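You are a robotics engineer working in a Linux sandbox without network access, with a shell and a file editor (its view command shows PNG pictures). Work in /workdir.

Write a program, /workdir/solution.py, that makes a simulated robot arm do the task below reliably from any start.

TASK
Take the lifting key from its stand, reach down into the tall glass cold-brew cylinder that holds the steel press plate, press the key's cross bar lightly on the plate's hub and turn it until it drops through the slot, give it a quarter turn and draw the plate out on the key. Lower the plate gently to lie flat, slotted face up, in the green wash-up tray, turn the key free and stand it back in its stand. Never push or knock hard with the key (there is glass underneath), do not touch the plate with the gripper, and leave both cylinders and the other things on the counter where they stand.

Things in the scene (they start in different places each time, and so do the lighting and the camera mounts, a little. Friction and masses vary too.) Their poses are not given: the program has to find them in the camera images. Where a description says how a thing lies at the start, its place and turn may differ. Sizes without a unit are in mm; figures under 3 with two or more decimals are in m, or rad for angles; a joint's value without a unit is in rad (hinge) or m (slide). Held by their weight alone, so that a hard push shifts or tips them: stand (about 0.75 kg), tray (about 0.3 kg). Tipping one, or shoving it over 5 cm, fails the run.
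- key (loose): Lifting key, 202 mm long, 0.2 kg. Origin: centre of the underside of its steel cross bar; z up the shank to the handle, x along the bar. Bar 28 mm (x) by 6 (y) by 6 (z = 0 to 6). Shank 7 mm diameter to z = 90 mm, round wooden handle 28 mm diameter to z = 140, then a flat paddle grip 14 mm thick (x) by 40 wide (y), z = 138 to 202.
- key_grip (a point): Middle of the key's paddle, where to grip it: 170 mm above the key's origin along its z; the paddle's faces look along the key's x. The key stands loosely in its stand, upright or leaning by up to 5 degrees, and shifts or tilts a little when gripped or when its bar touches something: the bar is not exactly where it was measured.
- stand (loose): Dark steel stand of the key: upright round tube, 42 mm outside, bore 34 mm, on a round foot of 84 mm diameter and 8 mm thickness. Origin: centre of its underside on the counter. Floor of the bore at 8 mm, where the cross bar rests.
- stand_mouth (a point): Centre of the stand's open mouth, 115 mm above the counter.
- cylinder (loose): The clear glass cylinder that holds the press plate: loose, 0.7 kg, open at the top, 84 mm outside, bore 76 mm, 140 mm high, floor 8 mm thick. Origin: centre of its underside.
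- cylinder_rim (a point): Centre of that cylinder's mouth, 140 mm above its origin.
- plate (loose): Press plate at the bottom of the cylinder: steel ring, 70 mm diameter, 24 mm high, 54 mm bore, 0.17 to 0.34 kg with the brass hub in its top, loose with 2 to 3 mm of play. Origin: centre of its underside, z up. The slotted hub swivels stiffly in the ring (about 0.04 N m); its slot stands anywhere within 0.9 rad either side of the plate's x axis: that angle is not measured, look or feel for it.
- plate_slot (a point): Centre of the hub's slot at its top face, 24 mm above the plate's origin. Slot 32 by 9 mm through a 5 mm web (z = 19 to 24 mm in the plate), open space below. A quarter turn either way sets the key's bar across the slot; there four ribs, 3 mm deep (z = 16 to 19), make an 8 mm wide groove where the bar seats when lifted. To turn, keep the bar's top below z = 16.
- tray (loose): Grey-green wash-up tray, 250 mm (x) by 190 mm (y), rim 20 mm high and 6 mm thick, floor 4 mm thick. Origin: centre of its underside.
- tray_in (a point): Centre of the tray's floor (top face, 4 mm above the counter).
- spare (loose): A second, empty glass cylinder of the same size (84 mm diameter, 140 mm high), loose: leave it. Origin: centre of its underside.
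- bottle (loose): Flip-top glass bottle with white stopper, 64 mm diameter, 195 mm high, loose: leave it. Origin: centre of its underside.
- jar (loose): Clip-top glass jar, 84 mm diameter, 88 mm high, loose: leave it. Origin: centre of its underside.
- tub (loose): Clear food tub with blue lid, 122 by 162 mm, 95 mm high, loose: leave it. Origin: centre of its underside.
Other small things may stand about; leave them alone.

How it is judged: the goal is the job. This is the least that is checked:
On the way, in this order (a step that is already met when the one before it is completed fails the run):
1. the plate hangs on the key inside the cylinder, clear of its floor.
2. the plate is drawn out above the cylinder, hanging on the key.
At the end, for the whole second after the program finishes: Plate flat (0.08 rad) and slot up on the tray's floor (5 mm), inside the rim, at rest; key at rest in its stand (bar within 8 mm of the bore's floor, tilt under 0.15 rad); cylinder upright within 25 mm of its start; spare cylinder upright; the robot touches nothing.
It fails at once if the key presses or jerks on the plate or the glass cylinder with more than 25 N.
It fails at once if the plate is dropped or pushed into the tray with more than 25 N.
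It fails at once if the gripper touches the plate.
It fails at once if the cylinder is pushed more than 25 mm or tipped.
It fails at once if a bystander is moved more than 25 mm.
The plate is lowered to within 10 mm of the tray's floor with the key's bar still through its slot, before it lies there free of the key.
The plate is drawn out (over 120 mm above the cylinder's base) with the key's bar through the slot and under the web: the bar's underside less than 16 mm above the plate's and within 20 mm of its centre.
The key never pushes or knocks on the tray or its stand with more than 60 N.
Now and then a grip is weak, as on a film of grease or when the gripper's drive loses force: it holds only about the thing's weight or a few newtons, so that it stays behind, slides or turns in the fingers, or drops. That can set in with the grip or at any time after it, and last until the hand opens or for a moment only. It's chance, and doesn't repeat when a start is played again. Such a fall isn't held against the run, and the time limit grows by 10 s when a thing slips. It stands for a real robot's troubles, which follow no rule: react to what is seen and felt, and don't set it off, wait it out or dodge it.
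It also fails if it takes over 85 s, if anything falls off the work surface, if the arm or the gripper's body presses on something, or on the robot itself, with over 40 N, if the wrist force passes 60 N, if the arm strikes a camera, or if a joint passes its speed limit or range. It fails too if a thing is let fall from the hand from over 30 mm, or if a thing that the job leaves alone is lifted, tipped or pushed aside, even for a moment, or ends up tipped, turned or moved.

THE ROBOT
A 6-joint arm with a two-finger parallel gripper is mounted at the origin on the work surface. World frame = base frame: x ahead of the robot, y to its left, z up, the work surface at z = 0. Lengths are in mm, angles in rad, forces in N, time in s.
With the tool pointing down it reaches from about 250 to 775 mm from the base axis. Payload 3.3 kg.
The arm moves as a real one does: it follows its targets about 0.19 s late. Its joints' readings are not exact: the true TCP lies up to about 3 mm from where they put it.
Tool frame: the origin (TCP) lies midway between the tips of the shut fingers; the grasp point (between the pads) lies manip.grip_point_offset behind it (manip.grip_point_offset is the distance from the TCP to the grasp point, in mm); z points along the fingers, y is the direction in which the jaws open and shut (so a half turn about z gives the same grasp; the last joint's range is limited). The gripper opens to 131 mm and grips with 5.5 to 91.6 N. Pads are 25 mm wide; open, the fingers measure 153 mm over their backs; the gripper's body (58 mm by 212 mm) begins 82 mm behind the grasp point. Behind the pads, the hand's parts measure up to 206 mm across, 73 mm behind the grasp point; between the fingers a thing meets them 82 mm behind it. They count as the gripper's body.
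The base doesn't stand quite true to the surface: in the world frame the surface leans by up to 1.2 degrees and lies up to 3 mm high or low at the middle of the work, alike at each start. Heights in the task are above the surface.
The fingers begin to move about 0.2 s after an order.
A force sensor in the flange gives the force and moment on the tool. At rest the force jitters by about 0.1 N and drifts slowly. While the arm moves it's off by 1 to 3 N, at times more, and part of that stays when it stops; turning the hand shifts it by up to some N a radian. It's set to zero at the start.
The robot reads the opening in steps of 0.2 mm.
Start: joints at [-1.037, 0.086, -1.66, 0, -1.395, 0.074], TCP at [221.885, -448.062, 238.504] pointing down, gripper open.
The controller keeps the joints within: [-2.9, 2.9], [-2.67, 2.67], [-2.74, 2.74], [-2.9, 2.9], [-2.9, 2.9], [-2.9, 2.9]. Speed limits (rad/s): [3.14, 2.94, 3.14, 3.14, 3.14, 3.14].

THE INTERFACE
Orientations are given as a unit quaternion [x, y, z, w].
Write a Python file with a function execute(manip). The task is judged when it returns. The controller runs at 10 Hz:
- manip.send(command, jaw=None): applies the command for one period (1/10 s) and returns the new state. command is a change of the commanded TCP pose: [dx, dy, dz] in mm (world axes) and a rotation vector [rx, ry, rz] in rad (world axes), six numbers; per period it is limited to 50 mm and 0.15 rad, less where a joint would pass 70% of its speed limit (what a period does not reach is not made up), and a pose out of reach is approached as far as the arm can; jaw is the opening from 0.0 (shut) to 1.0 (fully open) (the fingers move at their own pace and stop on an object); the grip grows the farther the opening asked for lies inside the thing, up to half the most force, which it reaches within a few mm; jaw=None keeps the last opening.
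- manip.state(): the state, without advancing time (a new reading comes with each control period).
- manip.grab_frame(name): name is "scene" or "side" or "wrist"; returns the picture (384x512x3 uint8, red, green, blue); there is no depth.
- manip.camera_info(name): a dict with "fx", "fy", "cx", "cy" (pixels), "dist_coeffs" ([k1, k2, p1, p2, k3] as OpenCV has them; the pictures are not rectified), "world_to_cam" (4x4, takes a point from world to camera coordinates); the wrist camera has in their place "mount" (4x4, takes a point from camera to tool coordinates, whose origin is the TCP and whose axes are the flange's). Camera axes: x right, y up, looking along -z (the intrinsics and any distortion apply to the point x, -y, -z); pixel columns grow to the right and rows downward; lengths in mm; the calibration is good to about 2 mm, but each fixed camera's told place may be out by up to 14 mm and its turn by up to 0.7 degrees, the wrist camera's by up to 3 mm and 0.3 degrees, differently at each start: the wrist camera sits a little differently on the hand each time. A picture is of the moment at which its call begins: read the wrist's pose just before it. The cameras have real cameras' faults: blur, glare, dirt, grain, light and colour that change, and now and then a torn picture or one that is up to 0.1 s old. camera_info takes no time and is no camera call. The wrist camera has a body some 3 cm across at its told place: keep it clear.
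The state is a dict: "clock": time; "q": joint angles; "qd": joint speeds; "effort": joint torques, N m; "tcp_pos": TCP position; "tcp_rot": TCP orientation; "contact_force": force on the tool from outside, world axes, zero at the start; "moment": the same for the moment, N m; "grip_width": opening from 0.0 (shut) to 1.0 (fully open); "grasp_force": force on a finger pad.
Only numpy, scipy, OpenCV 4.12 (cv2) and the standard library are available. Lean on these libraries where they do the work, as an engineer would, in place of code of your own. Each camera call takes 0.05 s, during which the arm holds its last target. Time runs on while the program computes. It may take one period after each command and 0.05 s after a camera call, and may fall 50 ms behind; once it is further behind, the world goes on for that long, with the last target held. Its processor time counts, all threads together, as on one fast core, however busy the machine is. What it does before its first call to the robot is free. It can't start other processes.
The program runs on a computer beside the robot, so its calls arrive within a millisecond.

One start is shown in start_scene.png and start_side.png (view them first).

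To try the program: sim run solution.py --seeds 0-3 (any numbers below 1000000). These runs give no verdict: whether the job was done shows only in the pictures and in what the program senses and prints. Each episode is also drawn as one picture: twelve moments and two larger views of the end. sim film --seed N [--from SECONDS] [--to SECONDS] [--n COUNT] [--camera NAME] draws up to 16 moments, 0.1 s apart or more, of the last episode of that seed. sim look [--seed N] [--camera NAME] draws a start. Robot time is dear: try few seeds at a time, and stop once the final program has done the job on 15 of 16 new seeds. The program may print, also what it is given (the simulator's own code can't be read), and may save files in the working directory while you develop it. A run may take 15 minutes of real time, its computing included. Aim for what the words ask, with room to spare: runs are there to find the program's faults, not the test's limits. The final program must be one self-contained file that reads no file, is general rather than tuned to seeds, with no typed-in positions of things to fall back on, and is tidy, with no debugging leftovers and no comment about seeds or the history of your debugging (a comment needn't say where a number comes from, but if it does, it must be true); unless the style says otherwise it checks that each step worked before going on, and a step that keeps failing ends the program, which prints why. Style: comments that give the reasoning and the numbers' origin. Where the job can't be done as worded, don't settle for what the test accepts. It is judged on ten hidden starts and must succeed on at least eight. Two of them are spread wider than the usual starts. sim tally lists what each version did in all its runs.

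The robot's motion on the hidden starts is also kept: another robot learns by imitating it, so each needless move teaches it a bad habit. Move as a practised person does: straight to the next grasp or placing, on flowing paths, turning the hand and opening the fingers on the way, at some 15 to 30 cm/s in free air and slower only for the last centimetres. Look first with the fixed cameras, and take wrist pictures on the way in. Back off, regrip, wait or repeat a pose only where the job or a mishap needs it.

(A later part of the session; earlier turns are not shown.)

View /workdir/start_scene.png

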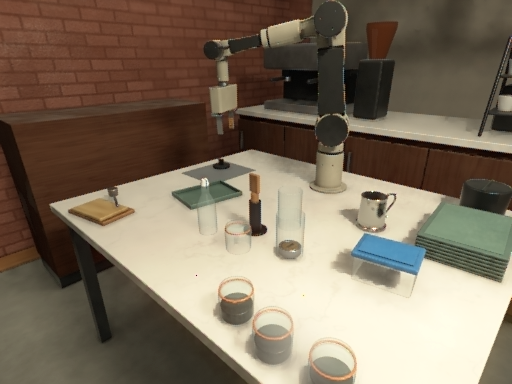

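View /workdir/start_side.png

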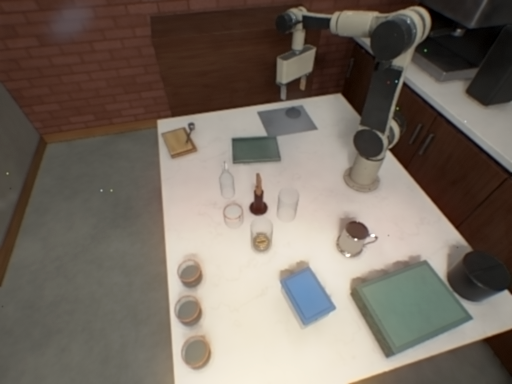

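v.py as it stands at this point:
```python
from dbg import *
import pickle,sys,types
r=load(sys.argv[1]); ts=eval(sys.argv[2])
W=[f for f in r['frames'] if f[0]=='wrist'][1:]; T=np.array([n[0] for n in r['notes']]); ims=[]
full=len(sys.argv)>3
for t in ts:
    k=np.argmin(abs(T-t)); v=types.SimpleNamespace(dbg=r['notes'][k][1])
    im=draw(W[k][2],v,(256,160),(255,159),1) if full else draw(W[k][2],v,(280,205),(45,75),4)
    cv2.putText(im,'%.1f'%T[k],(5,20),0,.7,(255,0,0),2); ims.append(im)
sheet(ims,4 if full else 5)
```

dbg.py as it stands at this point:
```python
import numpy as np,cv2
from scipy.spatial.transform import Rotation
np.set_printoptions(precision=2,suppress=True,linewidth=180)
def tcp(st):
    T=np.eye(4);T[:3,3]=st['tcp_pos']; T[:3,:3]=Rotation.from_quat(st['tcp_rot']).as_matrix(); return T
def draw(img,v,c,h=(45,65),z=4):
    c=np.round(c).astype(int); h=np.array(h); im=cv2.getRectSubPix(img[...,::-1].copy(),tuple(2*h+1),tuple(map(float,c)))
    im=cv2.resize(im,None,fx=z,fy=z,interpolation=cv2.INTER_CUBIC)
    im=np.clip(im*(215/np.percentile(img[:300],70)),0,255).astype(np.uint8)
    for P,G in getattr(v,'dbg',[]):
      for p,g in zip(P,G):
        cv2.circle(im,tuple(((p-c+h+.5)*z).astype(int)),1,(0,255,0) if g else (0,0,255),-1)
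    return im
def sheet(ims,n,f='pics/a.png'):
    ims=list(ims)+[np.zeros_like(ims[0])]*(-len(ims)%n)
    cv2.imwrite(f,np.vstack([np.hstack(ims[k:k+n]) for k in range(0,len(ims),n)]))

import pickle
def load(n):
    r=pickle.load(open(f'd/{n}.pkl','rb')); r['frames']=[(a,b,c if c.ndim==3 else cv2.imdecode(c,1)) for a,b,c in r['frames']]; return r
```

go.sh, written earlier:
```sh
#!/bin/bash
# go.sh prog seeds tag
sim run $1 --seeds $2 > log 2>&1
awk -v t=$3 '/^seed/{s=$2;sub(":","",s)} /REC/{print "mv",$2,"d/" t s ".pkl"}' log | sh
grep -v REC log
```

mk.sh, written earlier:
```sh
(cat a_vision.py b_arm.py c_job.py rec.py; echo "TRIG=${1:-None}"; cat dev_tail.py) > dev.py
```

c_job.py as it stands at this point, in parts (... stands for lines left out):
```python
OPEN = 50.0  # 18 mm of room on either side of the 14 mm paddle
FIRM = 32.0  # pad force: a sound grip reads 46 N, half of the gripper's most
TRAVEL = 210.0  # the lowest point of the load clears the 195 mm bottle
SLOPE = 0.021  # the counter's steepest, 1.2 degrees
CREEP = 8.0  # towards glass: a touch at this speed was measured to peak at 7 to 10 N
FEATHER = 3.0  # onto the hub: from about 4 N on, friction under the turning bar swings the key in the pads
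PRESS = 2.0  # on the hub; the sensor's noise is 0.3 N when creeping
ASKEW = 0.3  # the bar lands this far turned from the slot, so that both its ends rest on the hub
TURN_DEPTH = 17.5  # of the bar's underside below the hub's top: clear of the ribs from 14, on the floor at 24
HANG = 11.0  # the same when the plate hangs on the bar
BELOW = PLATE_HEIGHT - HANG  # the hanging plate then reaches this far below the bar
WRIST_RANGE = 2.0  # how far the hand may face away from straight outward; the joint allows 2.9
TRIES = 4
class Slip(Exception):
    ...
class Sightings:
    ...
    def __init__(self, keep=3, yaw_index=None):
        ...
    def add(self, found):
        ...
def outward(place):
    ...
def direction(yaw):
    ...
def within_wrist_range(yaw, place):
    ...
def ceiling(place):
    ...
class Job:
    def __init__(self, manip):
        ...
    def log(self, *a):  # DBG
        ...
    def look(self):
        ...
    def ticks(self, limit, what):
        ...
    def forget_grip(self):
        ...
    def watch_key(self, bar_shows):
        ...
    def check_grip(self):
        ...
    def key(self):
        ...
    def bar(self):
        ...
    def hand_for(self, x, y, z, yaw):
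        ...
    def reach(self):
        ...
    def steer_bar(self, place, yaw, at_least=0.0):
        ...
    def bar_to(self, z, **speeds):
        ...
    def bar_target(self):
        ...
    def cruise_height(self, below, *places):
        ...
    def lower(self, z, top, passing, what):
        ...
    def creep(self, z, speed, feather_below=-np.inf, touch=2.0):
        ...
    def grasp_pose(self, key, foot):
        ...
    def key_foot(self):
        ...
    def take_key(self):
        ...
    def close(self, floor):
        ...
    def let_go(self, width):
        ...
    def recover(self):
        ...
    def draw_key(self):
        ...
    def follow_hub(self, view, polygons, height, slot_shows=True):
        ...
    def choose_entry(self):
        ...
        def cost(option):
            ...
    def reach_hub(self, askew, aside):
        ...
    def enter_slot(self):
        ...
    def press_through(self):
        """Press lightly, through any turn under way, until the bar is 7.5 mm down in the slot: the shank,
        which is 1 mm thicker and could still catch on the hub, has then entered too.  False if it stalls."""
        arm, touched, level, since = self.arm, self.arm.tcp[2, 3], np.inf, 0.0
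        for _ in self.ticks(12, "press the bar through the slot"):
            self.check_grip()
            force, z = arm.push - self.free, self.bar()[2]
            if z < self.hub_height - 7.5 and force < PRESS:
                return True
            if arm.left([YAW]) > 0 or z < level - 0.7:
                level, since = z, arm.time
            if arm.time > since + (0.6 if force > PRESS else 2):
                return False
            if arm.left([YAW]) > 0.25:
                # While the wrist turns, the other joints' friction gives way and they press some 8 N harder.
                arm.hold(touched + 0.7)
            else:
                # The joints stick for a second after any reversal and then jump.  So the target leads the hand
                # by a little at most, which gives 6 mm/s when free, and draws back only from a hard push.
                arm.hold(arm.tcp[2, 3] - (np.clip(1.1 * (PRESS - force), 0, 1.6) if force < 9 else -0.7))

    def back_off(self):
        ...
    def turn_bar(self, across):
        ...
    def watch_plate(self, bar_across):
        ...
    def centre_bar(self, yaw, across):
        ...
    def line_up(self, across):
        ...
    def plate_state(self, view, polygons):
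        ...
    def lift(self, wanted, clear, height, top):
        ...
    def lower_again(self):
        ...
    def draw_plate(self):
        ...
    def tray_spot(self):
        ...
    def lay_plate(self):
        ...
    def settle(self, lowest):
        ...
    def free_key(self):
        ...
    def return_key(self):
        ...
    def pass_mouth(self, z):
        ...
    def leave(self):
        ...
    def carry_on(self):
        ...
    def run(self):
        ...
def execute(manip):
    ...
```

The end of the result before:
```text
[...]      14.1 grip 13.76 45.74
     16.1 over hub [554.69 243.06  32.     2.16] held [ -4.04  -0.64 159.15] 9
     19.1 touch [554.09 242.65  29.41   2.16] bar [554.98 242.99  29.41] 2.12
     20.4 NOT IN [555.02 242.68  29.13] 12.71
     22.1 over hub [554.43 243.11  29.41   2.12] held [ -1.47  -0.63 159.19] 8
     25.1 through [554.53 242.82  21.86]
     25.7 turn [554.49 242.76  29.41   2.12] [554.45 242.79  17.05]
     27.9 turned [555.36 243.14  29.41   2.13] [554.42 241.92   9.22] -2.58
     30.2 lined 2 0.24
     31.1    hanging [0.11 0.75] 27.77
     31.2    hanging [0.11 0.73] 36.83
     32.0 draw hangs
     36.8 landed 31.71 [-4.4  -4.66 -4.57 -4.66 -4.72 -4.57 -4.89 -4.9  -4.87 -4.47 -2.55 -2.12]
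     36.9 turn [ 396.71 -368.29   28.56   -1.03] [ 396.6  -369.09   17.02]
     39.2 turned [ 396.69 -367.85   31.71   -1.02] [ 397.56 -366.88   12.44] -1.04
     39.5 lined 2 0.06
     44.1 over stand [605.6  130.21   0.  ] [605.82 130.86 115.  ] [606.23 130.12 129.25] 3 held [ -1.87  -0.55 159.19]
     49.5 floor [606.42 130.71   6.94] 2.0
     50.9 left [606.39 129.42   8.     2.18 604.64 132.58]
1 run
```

```bash
cd /workdir && cat t7.py; python3 t7.py m12 9 11.3; python3 t7.py m14 18.6 20.6;  python3 t7.py m12 12.6 15.6; python3 v.py m12 "[8.0,8.3,9.6,11.1,11.4]"
```

View /workdir/pics/a.png

```text
from dbg import *
import pickle,sys
r=pickle.load(open(f'd/{sys.argv[1]}.pkl','rb')); a,b=map(float,sys.argv[2:4])
z=238.51
for s in r['states']:
    z+=s['cmd'][2]
    if a<s['clock']<b: print('%.2f'%s['clock'],'%.2f'%z,s['tcp_pos'],'%.3f'%s['q'][5],s['contact_force'],s['moment']*10,'%.1f %.1f'%(s['grip_width']*131,s['grasp_force']))
9.07 192.49 [627.98 114.42 193.56] 0.021 [ 0.9  -0.46 -1.36] [ 0.75  0.37 -0.31] 13.8 45.4
9.18 192.19 [627.92 114.53 192.91] 0.021 [ 0.89 -1.04 -1.26] [ 0.81  0.31 -0.47] 13.8 45.4
9.28 191.89 [627.91 114.61 192.51] 0.021 [ 1.15 -1.13 -1.07] [ 1.03  0.2  -0.33] 13.8 45.4
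9.38 191.59 [627.94 114.6  192.2 ] 0.021 [ 0.65 -1.04 -0.88] [ 0.94  0.41 -0.34] 13.8 45.4
9.47 191.29 [628.02 114.62 192.12] 0.021 [ 0.82 -1.06  1.31] [ 0.5   1.27 -0.48] 13.8 45.4
9.57 192.13 [628.07 114.64 192.06] 0.021 [ 0.54 -1.5   2.82] [ 0.28  2.   -0.41] 13.8 45.4
9.72 192.13 [628.07 114.62 192.06] 0.020 [ 0.59 -1.84  2.82] [ 0.14  1.93 -0.46] 13.8 45.4
9.82 192.77 [628.07 114.65 192.07] 0.012 [ 0.75 -1.46  2.46] [ 0.32  1.42 -0.56] 13.8 45.4
9.93 192.77 [628.09 114.64 192.07] -0.012 [ 0.92 -1.48  2.05] [ 0.44  0.25 -0.4 ] 13.8 45.4
10.03 192.77 [628.09 114.63 192.06] -0.056 [ 1.6  -1.25  2.13] [ 0.57 -1.19 -0.35] 13.8 45.4
10.12 192.77 [628.09 114.64 192.06] -0.115 [ 2.05 -1.03  0.85] [ 0.66 -0.83 -0.71] 13.8 45.4
10.22 192.07 [628.08 114.64 192.06] -0.176 [ 1.77 -0.93  0.35] [ 0.49 -0.59 -0.54] 13.8 45.4
10.32 191.64 [628.07 114.63 192.04] -0.225 [ 2.34 -1.28  0.06] [ 0.31  0.33 -0.5 ] 13.8 45.4
10.43 191.31 [628.07 114.64 192.04] -0.254 [ 1.01 -1.16  0.59] [ 0.48  0.3  -0.31] 13.8 45.4
10.53 191.89 [628.07 114.64 192.04] -0.269 [ 0.94 -1.32  0.66] [ 0.12  0.62 -0.36] 13.8 45.5
10.62 191.97 [628.05 114.63 191.91] -0.275 [ 1.18 -0.98  1.94] [ 0.09  0.59 -0.29] 13.8 45.5
10.72 191.92 [628.06 114.63 191.9 ] -0.277 [ 1.06 -1.55  2.15] [-0.01  0.63 -0.36] 13.8 45.5
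10.82 191.92 [628.06 114.63 191.9 ] -0.278 [ 1.08 -1.31  2.49] [ 0.21  0.63 -0.44] 13.8 45.5
10.93 191.91 [628.06 114.63 191.89] -0.278 [ 1.03 -1.28  2.58] [ 0.06  0.61 -0.39] 13.8 45.5
11.03 191.91 [628.05 114.63 191.89] -0.278 [ 0.98 -1.46  2.23] [ 0.03  0.7  -0.52] 13.8 45.5
11.12 197.91 [628.06 114.63 191.9 ] -0.278 [ 1.01 -1.66  2.18] [ 0.13  0.45 -0.37] 13.8 45.5
11.28 212.91 [626.82 114.54 192.63] -0.278 [ 0.5  -0.8  -2.87] [ 0.45  0.65 -0.53] 13.8 45.4
18.68 188.98 [554.97 243.02 189.52] -0.420 [ 0.67  0.42 -1.95] [-0.11  0.5  -0.07] 13.8 45.7
18.77 188.68 [554.98 243.02 189.22] -0.420 [ 0.83  0.61 -2.01] [-0.23  0.46  0.03] 13.8 45.7
18.88 188.38 [554.97 243.02 188.91] -0.420 [ 0.84  0.38 -1.91] [-0.18  0.44 -0.08] 13.8 45.7
18.98 188.08 [554.98 243.02 188.64] -0.420 [ 0.56  0.42 -0.79] [-0.16  0.6  -0.04] 13.8 45.7
19.07 188.64 [555.05 243.05 188.61] -0.420 [0.65 0.46 0.11] [-0.53  1.68 -0.  ] 13.8 45.7
19.23 188.64 [555.04 243.06 188.61] -0.420 [0.48 0.36 0.09] [-0.54  1.63 -0.16] 13.8 45.7
19.32 189.31 [554.99 243.01 188.55] -0.411 [1.   0.7  2.32] [ 0.78 -0.01  0.02] 13.8 45.7
19.43 189.31 [554.98 242.9  188.5 ] -0.386 [0.9  1.04 4.59] [ 2.5  -1.18 -0.03] 13.8 45.7
19.52 189.31 [555.05 242.95 188.47] -0.341 [0.63 1.29 5.81] [ 2.59 -0.75 -0.06] 13.8 45.7
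19.62 189.31 [555.07 242.94 188.42] -0.281 [0.23 1.61 7.31] [ 2.4  -0.56  0.02] 13.8 45.7
19.73 189.12 [555.08 242.89 188.39] -0.219 [0.85 0.79 7.72] [ 2.12 -0.12 -0.08] 13.8 45.7
19.82 189.09 [555.11 242.86 188.36] -0.169 [0.25 1.18 9.02] [1.69 0.55 0.15] 13.8 45.7
19.93 189.06 [555.13 242.85 188.34] -0.139 [ 0.44  1.27 10.22] [ 1.46  0.89 -0.07] 13.8 45.7
20.02 189.04 [555.16 242.85 188.33] -0.124 [-0.04  1.08 10.01] [1.14 0.96 0.04] 13.8 45.7
20.12 189.03 [555.17 242.85 188.34] -0.118 [ 0.03  0.74 10.4 ] [1.41 1.19 0.01] 13.8 45.7
20.23 189.04 [555.17 242.84 188.33] -0.116 [-0.07  0.7  10.56] [ 1.54  1.3  -0.2 ] 13.8 45.7
20.32 189.03 [555.17 242.85 188.33] -0.115 [-0.04  0.82 10.54] [1.47 1.18 0.03] 13.8 45.7
20.43 189.03 [555.18 242.85 188.33] -0.114 [-0.2   0.68 10.69] [1.43 1.19 0.03] 13.8 45.7
20.52 195.03 [555.17 242.85 188.33] -0.114 [-0.35  0.91 10.54] [1.39 1.32 0.08] 13.8 45.7
12.62 195.64 [626.78 114.68 201.37] -0.250 [ 1.04 -0.22 -2.25] [ 0.23  0.41 -0.41] 13.8 45.4
12.78 194.44 [627.23 114.52 197.48] -0.247 [ 0.92 -0.73 -1.62] [ 0.54  0.41 -0.43] 13.8 45.4
12.88 194.14 [627.39 114.53 196.09] -0.246 [ 1.21 -0.4  -1.53] [ 0.47  0.32 -0.38] 13.8 45.4
12.97 193.84 [627.45 114.47 195.06] -0.246 [ 1.24 -0.74 -1.76] [ 0.62  0.4  -0.61] 13.8 45.4
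13.07 193.54 [627.48 114.46 194.42] -0.246 [ 1.09 -0.59 -1.76] [ 0.32  0.41 -0.3 ] 13.8 45.4
13.18 193.24 [627.5  114.45 193.98] -0.246 [ 1.21 -0.31 -1.72] [ 0.44  0.3  -0.37] 13.8 45.4
13.28 192.94 [627.49 114.42 193.61] -0.246 [ 0.95 -0.58 -1.54] [ 0.58  0.18 -0.32] 13.8 45.4
13.38 192.64 [627.48 114.42 193.26] -0.246 [ 0.66 -0.5  -1.67] [ 0.53  0.44 -0.32] 13.8 45.4
13.47 192.34 [627.45 114.51 192.92] -0.246 [ 0.84 -0.72 -1.6 ] [ 0.41  0.29 -0.38] 13.8 45.4
13.57 192.04 [627.41 114.69 192.59] -0.246 [ 0.99 -0.95 -1.53] [ 0.78  0.45 -0.35] 13.8 45.4
13.68 191.74 [627.4  114.73 192.29] -0.246 [ 0.76 -0.93 -1.85] [ 0.67  0.23 -0.33] 13.8 45.4
13.78 191.44 [627.4  114.73 191.99] -0.246 [ 0.81 -0.81 -1.65] [ 0.53  0.26 -0.32] 13.8 45.4
13.88 191.14 [627.39 114.73 191.68] -0.246 [ 1.17 -0.62 -1.31] [ 0.51  0.41 -0.22] 13.8 45.4
13.97 191.14 [627.38 114.73 191.39] -0.246 [ 1.16 -0.81 -1.55] [ 0.57  0.41 -0.37] 13.8 45.4
14.07 189.80 [627.39 114.74 191.16] -0.246 [ 1.26 -0.87 -1.08] [ 0.69  0.35 -0.37] 13.8 45.4
14.18 189.60 [627.45 114.75 190.6 ] -0.246 [ 0.65 -1.27 -1.28] [ 0.71  0.28 -0.35] 13.8 45.4
14.28 189.01 [627.36 114.71 189.93] -0.246 [ 1.1  -0.99 -1.32] [ 0.62  0.51 -0.19] 13.8 45.4
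14.38 188.34 [627.38 114.74 189.4 ] -0.246 [ 1.   -0.93 -1.25] [ 0.46  0.68 -0.53] 13.8 45.4
14.47 187.81 [627.39 114.73 188.84] -0.246 [ 0.98 -0.92 -1.47] [ 0.68  0.55 -0.45] 13.8 45.4
14.57 187.25 [627.39 114.73 188.26] -0.246 [ 0.93 -0.92 -1.73] [ 0.66  0.1  -0.4 ] 13.8 45.4
14.68 186.67 [627.38 114.73 187.69] -0.246 [ 1.33 -0.79 -1.81] [ 0.64  0.3  -0.25] 13.8 45.4
14.78 186.10 [627.39 114.73 187.12] -0.246 [ 1.05 -1.08 -1.67] [ 0.69  0.68 -0.58] 13.8 45.4
14.88 185.54 [627.39 114.74 186.54] -0.246 [ 1.14 -1.   -1.5 ] [ 0.72  0.45 -0.45] 13.8 45.4
14.97 184.96 [627.4  114.74 185.99] -0.246 [ 1.11 -1.29 -1.71] [ 0.48  0.53 -0.53] 13.8 45.4
15.07 184.41 [627.4  114.73 185.42] -0.246 [ 1.15 -1.32 -1.74] [ 0.74  0.46 -0.34] 13.8 45.4
15.18 183.83 [627.39 114.73 184.84] -0.246 [ 0.75 -0.93 -1.94] [ 0.58  0.4  -0.27] 13.8 45.4
15.28 183.25 [627.4  114.73 184.29] -0.246 [ 0.93 -1.19 -1.75] [ 0.65  0.29 -0.05] 13.8 45.4
15.38 183.25 [627.38 114.73 183.72] -0.246 [ 1.12 -1.02 -1.82] [ 0.69  0.47 -0.32] 13.8 45.4
15.53 181.00 [627.41 114.73 183.25] -0.246 [ 1.16 -0.97 -1.65] [ 0.59  0.57 -0.42] 13.8 45.4
```

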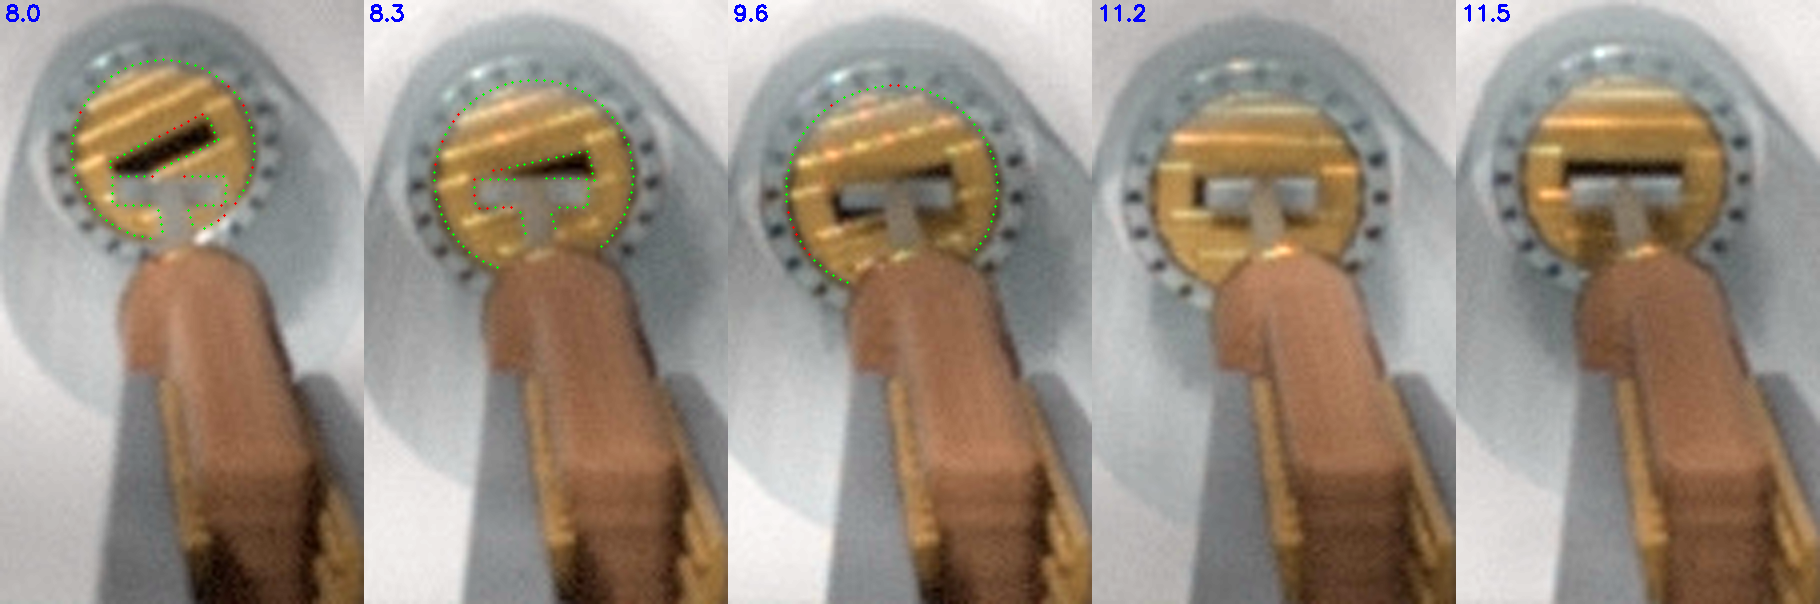

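```bash
cd /workdir && cat > t19.py <<'E'
from dbg import *
import sys
for f in sys.argv[1:]:
    S=pickle.load(open(f'd/{f}.pkl','rb'))['states']
    z=238.51+np.cumsum([s['cmd'][2] for s in S]); F=np.array([s['contact_force'][2] for s in S]); Z=np.array([s['tcp_pos'][2] for s in S]); q=np.array([s['q'][5] for s in S]); T=[s['clock'] for s in S]
    k=next(k for k in range(50,len(S)) if T[k]>7 and Z[k]<205 and abs(z[k-2]-z[k-3])<.9 and z[k]>z[k-1]+.2 and F[k+1]-F[k-4]>1)
    f0=np.median(F[k-6:k-2]); np.set_printoptions(precision=1)
    print(f,'%.1f dq %.2f r %.0f'%(T[k],q[k+10]-q[k],np.hypot(*S[k]['tcp_pos'][:2]))); print('  F',F[k-1:k+20]-f0); print('  t',z[k-1:k+20]-Z[k]); print('  z',Z[k-1:k+20]-Z[k])
E
python3 t19.py h1 h2 h3 h4 h5 h6 h7 h8 h9 h10 k11 k13 m12
```

```text
h1 10.7 dq 0.30 r 564
  F [ 1.2  2.4  2.5  2.9  3.5  5.5  7.  10.  12.7 -1.3 -0.6 -0.8 -0.5 -0.5 -0.6 -0.5 -0.5 -0.4  0.   0.3  0.4]
  t [-0.6  0.1  0.1  0.7  0.7  0.7  0.7 -0.3  0.2  0.  -3.4 -4.2 -5.  -6.  -6.7 -7.2 -7.7 -8.1 -8.5 -8.8 -9. ]
  z [ 0.1  0.  -0.  -0.  -0.  -0.2 -0.3 -0.5 -0.7 -1.8 -2.6 -3.4 -4.4 -5.1 -5.6 -6.1 -6.5 -6.9 -7.2 -7.4 -7.7]
h2 10.5 dq 0.29 r 524
  F [ 2.   2.8  3.1  3.   2.5  5.2  7.7  0.5  0.9 -0.2  0.2 -0.3 -0.2  0.2  0.3  0.4 -0.1 -0.1  0.   0.2  0.2]
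  t [ -0.6   0.1   0.1   0.    0.   -0.   -0.1  -0.5  -2.9  -3.7  -5.1  -6.   -6.8  -7.5  -8.1  -8.6  -9.   -9.  -11.3 -13.5 -15.8]
  z [  0.    0.   -0.   -0.   -0.   -0.2  -0.5  -1.3  -2.5  -3.5  -4.4  -5.2  -5.9  -6.5  -7.   -7.4  -7.8  -8.1  -8.3  -9.4 -12.1]
h3 10.6 dq -0.30 r 603
  F [ 2.2  4.   3.7  3.9  3.9  3.   2.4  2.3  2.3  0.4 -0.4 -0.1 -0.6 -0.5 -0.5 -0.5 -0.4 -0.1  0.2 -0.4 -0.2]
  t [-0.7  0.1  0.1  0.7  0.7  0.7  0.7 -0.  -0.  -0.1 -1.9 -2.1 -2.5 -3.3 -3.9 -4.4 -5.1 -5.7 -6.2 -6.8 -7.4]
  z [ 0.1  0.   0.   0.  -0.   0.  -0.  -0.  -0.1 -0.3 -0.6 -1.  -1.8 -2.3 -2.9 -3.5 -4.1 -4.6 -5.2 -5.8 -6.4]
h4 10.4 dq -0.30 r 508
  F [ 2.6  3.7  3.6  3.5  2.8  5.3  5.   4.3  2.7  0.1  0.   0.2 -0.2 -0.2 -0.2  0.   0.2 -0.3  0.8 -0.1  0.2]
  t [-0.7  0.1  0.1  0.   0.   0.  -0.1 -0.1 -0.2 -0.3 -2.1 -2.2 -2.7 -3.5 -4.  -4.6 -5.2 -5.8 -6.3 -6.7 -7.5]
  z [ 0.1  0.   0.   0.   0.  -0.1 -0.1 -0.2 -0.3 -0.5 -0.6 -1.2 -1.9 -2.4 -3.  -3.6 -4.2 -4.7 -5.3 -5.9 -6.4]
h5 9.3 dq 0.30 r 435
  F [ 1.6  2.6  2.7  3.   8.1 11.4 10.9 -0.9  0.2 -0.1 -0.5 -0.2 -0.4 -0.5 -0.3  0.1  0.1  0.1 -0.3 -0.6  0.2]
  t [ -0.5   0.1   0.1   0.    0.   -0.2   0.2  -0.4  -3.7  -4.9  -6.2  -7.4  -8.   -8.6  -8.6 -10.8 -13.1 -15.3 -17.5 -17.5 -17.5]
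  z [  0.1   0.    0.   -0.   -0.2  -0.5  -1.1  -2.1  -3.3  -4.6  -5.8  -6.4  -7.   -7.6  -8.   -8.4  -9.4 -10.8 -13.3 -16.2 -17.4]
h6 10.5 dq 0.29 r 619
  F [ 4.8  7.9  8.4  8.3 10.8 14.2 14.6 13.3 13.8  0.1  0.1 -0.1 -0.2  0.2  0.2  0.   0.  -0.2 -0.4  0.3  0.6]
  t [ -1.7   0.2   0.2   0.7   0.7   0.7   0.7   0.3   0.2   0.1  -4.   -4.9  -5.6  -6.5  -7.1  -7.6  -8.1  -8.5  -8.9  -8.9 -11.1]
  z [ 0.1  0.   0.   0.  -0.1 -0.3 -0.4 -0.5 -0.6 -2.5 -3.4 -4.  -4.9 -5.5 -6.  -6.5 -6.9 -7.3 -7.6 -7.8 -8.1]
h7 8.9 dq 0.30 r 585
  F [ 1.5  2.3  2.   4.3  8.3  9.1  8.7  7.9  2.1 -0.4  0.2  0.1  0.1 -0.2 -0.3 -0.1 -0.3 -0.1  0.   0.1 -0.1]
  t [-0.6  0.   0.   0.7  0.7  0.7  0.7 -0.5 -0.6 -0.9 -3.5 -4.  -4.3 -4.6 -4.8 -5.  -5.4 -6.  -6.5 -7.  -7.6]
  z [ 0.   0.  -0.  -0.1 -0.3 -0.4 -0.5 -0.6 -0.9 -1.9 -2.4 -2.7 -3.  -3.3 -3.4 -3.8 -4.4 -4.9 -5.4 -6.  -6.6]
h8 9.6 dq 0.31 r 476
  F [ 2.4  3.9  3.7  3.7  3.1  3.7  3.2  2.6  1.4  2.1  1.9 -0.   0.   0.1 -0.3  0.2 -0.2 -0.2 -0.1 -0.4 -0.6]
  t [-0.7  0.   0.   0.   0.   0.  -0.  -0.  -0.  -0.7 -0.  -0.2 -1.9 -2.2 -2.8 -3.5 -4.1 -4.6 -5.2 -5.8 -6.4]
  z [ 0.   0.   0.   0.   0.  -0.  -0.  -0.  -0.  -0.  -0.1 -0.3 -0.6 -1.2 -1.9 -2.5 -3.  -3.6 -4.2 -4.8 -5.3]
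h9 8.6 dq -0.30 r 531
  F [ 2.4  2.8  2.7  2.2  4.6  6.4  7.1  6.7  7.2  7.4  0.   0.7  0.6  0.6  0.2  0.1  0.2  0.3  0.  -0.   0. ]
  t [-0.6  0.   0.   0.7  0.7  0.7  0.7 -0.1 -0.2 -0.3 -0.4 -2.5 -2.7 -3.  -3.3 -3.9 -4.5 -5.  -5.6 -6.1 -6.7]
  z [ 0.   0.  -0.   0.  -0.1 -0.1 -0.2 -0.2 -0.3 -0.4 -0.9 -1.3 -1.5 -1.8 -2.3 -2.9 -3.4 -4.  -4.6 -5.1 -5.7]
h10 12.6 dq 0.30 r 499
  F [ 2.5  3.5  3.8  4.1  6.9  8.9 10.5 10.3 -0.2  0.   0.3  0.3  0.1  0.5  0.5  0.5  0.5  0.1  0.5 -0.  -0.1]
  t [ -0.7   0.1   0.1   0.7   0.7   0.7   0.7  -0.1  -0.2  -3.8  -5.   -5.8  -6.6  -7.2  -7.8  -8.3  -8.7  -9.   -9.  -11.3 -13.5]
  z [ 0.1  0.  -0.  -0.  -0.2 -0.4 -0.8 -0.9 -2.2 -3.4 -4.2 -5.  -5.6 -6.2 -6.7 -7.1 -7.4 -7.7 -8.  -8.2 -9.2]
k11 12.6 dq 0.32 r 587
  F [ 1.4  3.8  3.4  2.9  0.6 -0.3  0.2 -0.1  2.8  4.   2.9 -0.5 -1.  -0.7 -1.  -0.3 -0.4 -0.3 -0.4  0.  -0. ]
  t [-0.9  0.1  0.1  0.7  0.7  0.7  0.7 -1.1 -1.2 -0.  -0.1 -0.1 -1.7 -2.2 -2.9 -3.6 -4.2 -4.8 -5.3 -5.9 -6.5]
  z [ 0.1  0.  -0.   0.   0.1  0.3  0.5  0.4 -0.  -0.1 -0.1 -0.1 -0.6 -1.3 -2.  -2.6 -3.2 -3.7 -4.3 -4.9 -5.5]
k13 9.5 dq -0.30 r 475
  F [2.2 2.7 3.1 3.4 3.7 3.6 2.7 2.8 1.7 3.2 5.1 6.  6.8 7.3 7.5 7.6 7.6 7.5 8.  7.7 7.9]
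  t [-0.7  0.   0.   0.7  0.7  0.7  0.7 -0.  -0.  -0.4 -0.1 -0.2 -0.2 -0.3 -0.3 -0.3 -0.3 -0.3 -0.3 -0.3 -0.3]
  z [ 0.   0.  -0.  -0.  -0.  -0.  -0.  -0.  -0.  -0.1 -0.2 -0.2 -0.3 -0.3 -0.3 -0.3 -0.3 -0.3 -0.3 -0.3 -0.3]
m12 9.6 dq -0.30 r 638
  F [ 2.6  4.1  4.1  3.8  3.4  3.4  2.2  1.7  1.4  1.9  2.   3.3  3.5  3.8  3.9  3.5  3.5 -1.6 -1.7  0.2 -0.2]
  t [-0.8  0.1  0.1  0.7  0.7  0.7  0.7  0.  -0.4 -0.7 -0.2 -0.1 -0.1 -0.1 -0.1 -0.2  5.8 20.8 33.5 38.6 40. ]
  z [ 0.1  0.   0.   0.   0.  -0.   0.  -0.  -0.  -0.  -0.  -0.2 -0.2 -0.2 -0.2 -0.2 -0.2  0.6 10.9 26.6 35.6]
```

```bash
cd /workdir && cat > t20.py <<'E'
from dbg import *
import sys
np.set_printoptions(precision=1)
for f in sys.argv[1:]:
    S=pickle.load(open(f'd/{f}.pkl','rb'))['states']
    z=238.51+np.cumsum([s['cmd'][2] for s in S]); Z=np.array([s['tcp_pos'][2] for s in S]); w=np.array([s['qd'][5] for s in S]); T=[s['clock'] for s in S]
    k=40
    while k<len(S)-20:
        if Z[k]<190 and abs(w[k])>.1 and abs(w[k:k+8]).max()>.8:
            print(f,'%.1f'%T[k],'w',w[k-1:k+16]); print('       dz',(Z-z)[k-1:k+16]); print('       cmd',(z-z[k+15])[k-1:k+16]); k+=30
        k+=1
E
python3 t20.py h1 h3 h6 h8 h9
```

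```text
h1 13.5 w [0.  0.2 0.5 0.8 0.9 1.  1.  1.  1.  1.  1.  1.  0.8 0.4 0.2 0.  0. ]
       dz [ 2.6  0.7 -0.1 -0.6 -1.  -1.2 -1.3 -1.1 -1.  -1.6 -2.7 -3.  -2.9 -2.9 -2.7 -1.2 -1.6]
       cmd [-1.2 -1.2 -1.2 -1.2 -1.2 -1.2 -1.2 -1.2 -1.2 -1.2 -1.2 -1.2 -1.2 -1.2 -1.2 -1.2  0. ]
h1 22.3 w [0.  0.2 0.5 0.8 0.9 1.  1.  1.  1.  1.  1.  0.9 0.8 0.5 0.2 0.  0. ]
       dz [ 0.6  0.1 -0.1 -0.3 -0.2 -0.3 -0.9 -1.6 -2.5 -3.  -2.9 -2.9 -3.  -3.  -2.8 -1.4 -2.9]
       cmd [-2.2 -2.2 -2.2 -2.2 -2.2 -2.2 -2.2 -2.2 -2.2 -2.2 -2.2 -2.2 -2.2 -2.2 -2.2 -2.2  0. ]
h3 13.6 w [-0.  -0.2 -0.5 -0.8 -0.9 -1.  -1.  -1.  -1.  -1.  -1.  -0.9 -0.7 -0.4 -0.2 -0.  -0. ]
       dz [ 3.   0.9  0.  -0.2 -0.4 -0.5 -0.7 -1.  -1.4 -1.8 -2.3 -2.5 -2.7 -2.7 -2.7 -2.2 -2.1]
       cmd [-1.2 -1.2 -1.2 -1.2 -1.2 -1.2 -1.2 -1.2 -1.2 -1.2 -1.2 -1.2 -1.2 -1.2 -1.2 -1.2  0. ]
h3 22.6 w [0.  0.2 0.5 0.8 0.9 1.  1.  1.  1.  1.  1.  0.9 0.8 0.5 0.2 0.1 0. ]
       dz [ 0.6  0.  -0.2 -0.3 -0.4 -0.4 -0.4 -0.4 -0.4 -0.4 -0.6 -0.8 -0.8 -0.8 -0.9 -1.  -3.3]
       cmd [-2.2 -2.2 -2.2 -2.2 -2.2 -2.2 -2.2 -2.2 -2.2 -2.2 -2.2 -2.2 -2.2 -2.2 -2.2 -2.2  0. ]
h6 13.1 w [0.  0.2 0.5 0.8 0.9 1.  1.  1.  1.  1.  1.  1.  0.8 0.5 0.2 0.1 0. ]
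       dz [ 3.6  1.  -0.1 -1.4 -3.1 -4.1 -4.  -4.  -4.1 -4.1 -4.2 -4.2 -4.2 -4.2 -4.  -2.4 -2.6]
       cmd [-1.2 -1.2 -1.2 -1.2 -1.2 -1.2 -1.2 -1.2 -1.2 -1.2 -1.2 -1.2 -1.2 -1.2 -1.2 -1.2  0. ]
h6 21.8 w [0.  0.2 0.5 0.8 0.9 1.  1.  1.  1.  1.  1.  0.9 0.8 0.5 0.2 0.1 0. ]
       dz [ 0.7  0.1 -0.3 -1.6 -3.1 -4.3 -4.5 -4.5 -4.5 -4.5 -4.4 -4.3 -4.1 -4.  -4.  -3.8 -5.2]
       cmd [-2.2 -2.2 -2.2 -2.2 -2.2 -2.2 -2.2 -2.2 -2.2 -2.2 -2.2 -2.2 -2.2 -2.2 -2.2 -2.2  0. ]
h8 12.8 w [0.  0.2 0.5 0.8 0.9 1.  1.  1.  1.  1.  1.  0.9 0.8 0.5 0.2 0.  0. ]
       dz [ 2.9  0.8  0.1 -0.3 -0.8 -1.6 -2.5 -3.  -2.9 -2.9 -2.9 -2.9 -2.9 -2.8 -2.6 -1.3 -1.7]
       cmd [-1.2 -1.2 -1.2 -1.2 -1.2 -1.2 -1.2 -1.2 -1.2 -1.2 -1.2 -1.2 -1.2 -1.2 -1.2 -1.2  0. ]
h8 21.4 w [ 0.  -0.2 -0.5 -0.8 -0.9 -1.  -1.  -1.  -1.  -1.  -1.  -1.  -0.8 -0.5 -0.2 -0.1 -0. ]
       dz [ 0.6  0.1  0.1 -0.6 -1.1 -1.7 -2.2 -2.7 -3.  -3.2 -3.3 -3.5 -3.6 -3.7 -3.7 -3.6 -3.8]
       cmd [-2.2 -2.2 -2.2 -2.2 -2.2 -2.2 -2.2 -2.2 -2.2 -2.2 -2.2 -2.2 -2.2 -2.2 -2.2 -2.2  0. ]
h9 11.8 w [-0.  -0.2 -0.5 -0.8 -0.9 -0.9 -1.  -1.  -1.  -1.  -1.  -0.9 -0.8 -0.5 -0.2 -0.  -0. ]
       dz [ 2.5  0.7  0.1 -0.  -0.1 -0.2 -0.2 -0.2 -0.3 -0.3 -0.4 -0.7 -0.9 -1.  -0.9 -0.9 -2. ]
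       cmd [-1.2 -1.2 -1.2 -1.2 -1.2 -1.2 -1.2 -1.2 -1.2 -1.2 -1.2 -1.2 -1.2 -1.2 -1.2 -1.2  0. ]
h9 19.7 w [0.  0.2 0.5 0.8 0.9 1.  1.  1.  1.  1.  1.  1.  0.8 0.5 0.2 0.1 0. ]
       dz [ 0.4  0.   0.   0.   0.   0.  -0.2 -0.7 -0.9 -1.  -1.  -1.  -1.1 -1.1 -1.1 -1.2 -3.5]
       cmd [-2.2 -2.2 -2.2 -2.2 -2.2 -2.2 -2.2 -2.2 -2.2 -2.2 -2.2 -2.2 -2.2 -2.2 -2.2 -2.2  0. ]
```

```bash
cd /workdir && python3 - <<'E'
s=open('c_job.py').read()
s=s.replace('''        arm, touched, level, since = self.arm, self.arm.tcp[2, 3], np.inf, 0.0
''','''        arm, eased, level, since = self.arm, self.arm.tcp[2, 3] + 1.3, np.inf, 0.0
''')
s=s.replace('''                # While the wrist turns, the other joints' friction gives way and they press some 8 N harder.
                arm.hold(touched + 0.7)
''','''                # The arm sags by a millimetre or two while the wrist turns, which would press 7 N harder for each.
                eased += 0.2 * np.clip(force - 4, 0, 3)
                arm.hold(eased)
''')
open('c_job.py','w').write(s)
E
sh mk.sh; ./go.sh dev.py 20-23 n; python3 t19.py n20 n21 n22 n23
```

```text
seed 20: ran (33.78 s, 0.48 s of it while the program computed)
  peaks (forces smoothed over 0.04 s; joint_speed as a share of its limit): {'wrist_N': 5.52, 'joint_speed': 0.34}
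  printed:
      4.3 stand [380.53 212.28   0.  ] key [380.56 212.69   8.    -0.12 379.64 214.84] hub [516.47  54.33  32.     2.2 ]
      4.8 grip 13.76 45.8
      8.0 over hub [516.85  54.01  32.     2.2 ] held [ -3.97  -1.26 158.76] 9
      9.1 touch [517.06  54.27  34.1    2.2 ] bar [517.2   53.88  34.1 ] 3.6
     11.0 through [517.25  54.14  26.38]
     11.6 turn [517.    54.38  34.1    2.21] [517.19  54.12  21.59]
     13.9 turned [518.41  54.1   34.1    2.2 ] [516.81  53.72  13.96] -2.49
     14.2 lined 2 0.05
     15.1    hanging [0.11 1.82] 27.53
     15.2    hanging [-0.05  1.45] 36.72
     16.0 draw hangs
     19.6 landed 33.75 [-4.46 -4.38 -3.83 -3.92 -3.61 -3.54 -1.48 -1.62]
     19.8 turn [ 405.79 -326.92   31.92   -0.94] [ 406.09 -327.78   18.93]
     22.0 turned [ 403.56 -328.21   33.75   -0.94] [ 403.89 -327.9    13.91] -0.96
     22.3 lined 2 0.11
     27.0 over stand [377.85 212.12   0.  ] [378.43 213.15 115.  ] [378.6  212.03 127.46] 3 held [ -3.79  -1.46 158.77]
     31.0 floor [378.82 213.12   8.05] 3.52
     32.3 left [380.45 212.46   8.     2.24 381.45 216.91]
seed 21: ran (44.24 s, 0.19 s of it while the program computed)
  peaks (forces smoothed over 0.04 s; joint_speed as a share of its limit): {'wrist_N': 6.94, 'joint_speed': 0.33}
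  printed:
      4.7 stand [396.98 345.86   0.  ] key [397.22 345.97   8.     0.38 395.34 348.58] hub [619.5   34.06  32.     1.44]
      5.2 grip 13.76 45.8
      5.5 RECOVER stand cylinder 13.95 8.02 0.0
      8.1 grip 13.76 45.8
      8.2 RECOVER stand cylinder 13.95 6.36 0.0
      9.7 grip 13.76 45.8
     13.3 over hub [617.88  26.08  32.     1.45] held [ -3.58  -0.5  157.8 ] 9
     14.6 touch [618.21  26.22  35.93   1.45] bar [618.88  25.75  35.93] 5.79
     16.4 NOT IN [618.07  25.65  34.71] 5.74
     18.1 over hub [618.74  26.45  35.93   1.43] held [ -1.81  -0.7  157.83] 8
     20.7 through [618.95  26.31  28.04]
     21.3 turn [618.52  26.45  35.93   1.45] [618.89  26.31  23.25]
     23.5 turned [617.66  25.95  35.93   1.42] [618.55  24.14  15.79] -0.15
     24.4 lined 2 0.37
     25.5    hanging [-0.   1.4] 30.19
     25.6    hanging [0.03 1.31] 39.11
     26.4 draw hangs
     29.8 landed 38.75 [-3.6  -4.01 -3.67 -3.37 -2.36 -1.51]
     30.0 turn [ 539.08 -364.41   35.34    1.4 ] [ 539.82 -364.42   23.91]
     32.2 turned [ 539.86 -363.8    38.75    1.4 ] [ 538.2  -364.61   17.17] -1.73
     32.5 lined 2 0.28
     37.9 over stand [396.55 346.91   0.  ] [397.12 347.99 115.  ] [397.34 346.49 124.26] 3 held [ -2.5   -1.14 157.82]
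     41.5 floor [397.76 348.11  10.03] 8.62
     42.8 left [397.06 345.78   8.     1.44 398.18 349.04]
seed 22: ran (42.86 s, 0.26 s of it while the program computed)
  peaks (forces smoothed over 0.04 s; joint_speed as a share of its limit): {'wrist_N': 10.62, 'joint_speed': 0.37}
  printed:
      5.3 stand [582.   422.92   0.  ] key [582.11 423.     8.     2.35 582.   427.59] hub [584.25  33.11  32.     2.5 ]
      5.8 grip 13.76 45.76
      6.4 RECOVER stand cylinder 13.95 17.65 0.0
      9.2 grip 13.76 45.77
     13.4 over hub [583.79  28.22  32.     2.49] held [  2.26  -1.15 158.45] 9
     14.7 touch [584.07  29.93  37.11   2.49] bar [584.51  28.17  37.11] 5.98
     17.0 through [584.27  29.59  29.07]
     17.6 turn [584.03  29.72  37.11   2.47] [584.21  29.63  24.29]
     19.9 turned [586.84  28.64  37.11   2.44] [584.53  31.57  16.8 ] -2.2
     20.4 lined 2 0.11
     21.4    hanging [0.03 2.13] 27.37
     21.5    hanging [0.09 1.48] 36.67
     22.2 draw hangs
     25.5 landed 37.25 [-3.61 -3.37 -3.88 -3.8  -3.21 -1.42 -1.88]
     25.6 turn [ 357.38 -232.33   35.18   -0.66] [ 356.97 -233.19   22.38]
     27.9 turned [ 356.26 -231.36   37.25   -0.64] [ 355.33 -231.28   17.22] -0.67
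     28.2 lined 2 0.28
     33.5 over stand [582.07 423.27   0.  ] [582.58 424.49 115.  ] [582.68 423.13 124.6 ] 3 held [  3.26  -1.38 158.44]
     37.0 floor [582.92 424.45   9.76] 9.91
    Stopped: could not see the key standing in its stand
seed 23: ran (39.12 s, 0.27 s of it while the program computed)
  peaks (forces smoothed over 0.04 s; joint_speed as a share of its limit): {'wrist_N': 6.67, 'joint_speed': 0.36}
  printed:
      3.8 stand [531.32 -45.64   0.  ] key [531.56 -45.63   8.     0.01 530.79 -43.38] hub None
      4.3 grip 13.76 45.73
      8.3 over hub [504.97 237.62  32.     1.62] held [  0.38  -0.32 158.85] 9
     11.6 touch [503.76 237.28  28.6    1.62] bar [505.39 237.61  28.6 ] 2.86
     13.3 NOT IN [503.96 236.94  25.74] 5.18
     14.9 over hub [503.52 236.88  28.6    1.61] held [  3.22  -1.12 158.81] 8
     17.5 through [503.72 236.72  20.67]
     18.1 turn [503.63 236.84  28.6    1.62] [503.77 236.5   15.89]
     20.4 turned [504.17 237.66  28.6    1.6 ] [503.41 233.65   7.85] -3.07
     21.0 lined 2 0.25
     21.9    hanging [0.09 0.55] 27.77
     22.0    hanging [0.09 0.55] 36.79
     22.8 draw hangs
     26.7 landed 34.46 [-4.48 -4.39 -3.94 -3.67 -1.81 -1.65]
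     26.8 turn [ 534.12 -283.77   29.53   -1.53] [ 534.12 -283.85   19.56]
     29.1 turned [ 533.5  -284.02   34.46   -1.52] [ 532.11 -285.83   13.31] -1.55
     29.5 lined 2 0.61
     33.1 over stand [530.03 -45.8    0.  ] [529.95 -44.62 115.  ] [530.43 -45.79 124.85] 3 held [  5.8   -1.14 158.75]
     36.4 floor [530.48 -44.7   11.78] 9.33
     37.6 left [531.49 -45.7    8.     1.64 529.99 -43.44]
4 run
n20 9.1 dq 0.30 r 520
  F [ 3.5  3.7  3.9  3.5  2.7  1.2 -0.1  0.5  0.2  0.2  0.2 -0.   0.1 -0.   0.2 -0.5 -0.  -0.1  0.5  0.2  0.4]
  t [-0.8  0.   0.   1.3  1.3  1.3  1.3 -1.5 -1.6 -2.5 -3.3 -3.8 -4.3 -4.7 -5.3 -5.9 -6.5 -7.  -7.6 -8.2 -8.7]
  z [-0.   0.  -0.   0.   0.   0.1  0.1  0.  -0.9 -1.7 -2.2 -2.7 -3.1 -3.7 -4.3 -4.9 -5.4 -6.  -6.6 -7.1 -7.7]
n21 14.6 dq 0.30 r 619
  F [4.3 5.6 5.5 5.5 5.  3.6 2.6 3.  5.2 5.2 5.7 5.7 5.6 5.6 5.8 5.4 5.5 5.4 5.3 5.5 5.5]
  t [-1.6  0.2  0.2  1.7  2.   2.3  2.3 -0.  -0.1 -0.4 -0.6 -0.8 -0.9 -1.  -1.1 -1.1 -1.2 -1.2 -1.2 -1.2  4.8]
  z [ 0.2  0.  -0.  -0.  -0.  -0.  -0.  -0.1 -0.4 -0.6 -0.8 -0.9 -1.  -1.1 -1.1 -1.2 -1.2 -1.2 -1.2 -1.2 -1.2]
n22 8.2 dq 0.00 r 723
  F [ 7.1 12.6 12.4 13.8  2.5  2.1  2.3  2.5  2.6  2.8  2.2  2.3  2.1  2.3 -2.2 -2.1 -1.5  0.1 -0.2 -0.5  0.4]
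  t [ -2.2   0.1  -2.4  -3.9  -4.1  -4.1  -4.1  -4.1  -4.1  -4.1  -4.1  -4.1  -4.1   9.4  36.4  76.9 117.4 151.5 177.7 191.  196.3]
  z [  0.1   0.   -0.   -0.   -2.   -3.8  -4.2  -4.2  -4.2  -4.2  -4.2  -4.2  -4.2  -4.2   0.5  23.5  59.8 103.2 140.7 169.1 186.4]
n23 11.5 dq -0.30 r 558
  F [ 2.6  2.9  3.1  6.   5.5  5.   4.5  4.2  5.7  5.8  5.5  5.5  5.4  4.7  5.2  4.9  4.8  4.9  5.2  2.7 -1.9]
  t [-0.7  0.   0.   1.3  1.7  2.   2.2 -0.5 -0.5 -1.  -1.6 -2.  -2.4 -2.8 -2.8 -2.8 -2.8 -2.8 -2.8  3.2 18.2]
  z [ 0.   0.  -0.  -0.1 -0.4 -0.5 -0.5 -0.5 -1.  -1.6 -2.  -2.4 -2.8 -2.8 -2.8 -2.8 -2.9 -2.9 -2.9 -2.8 -1.3]
```

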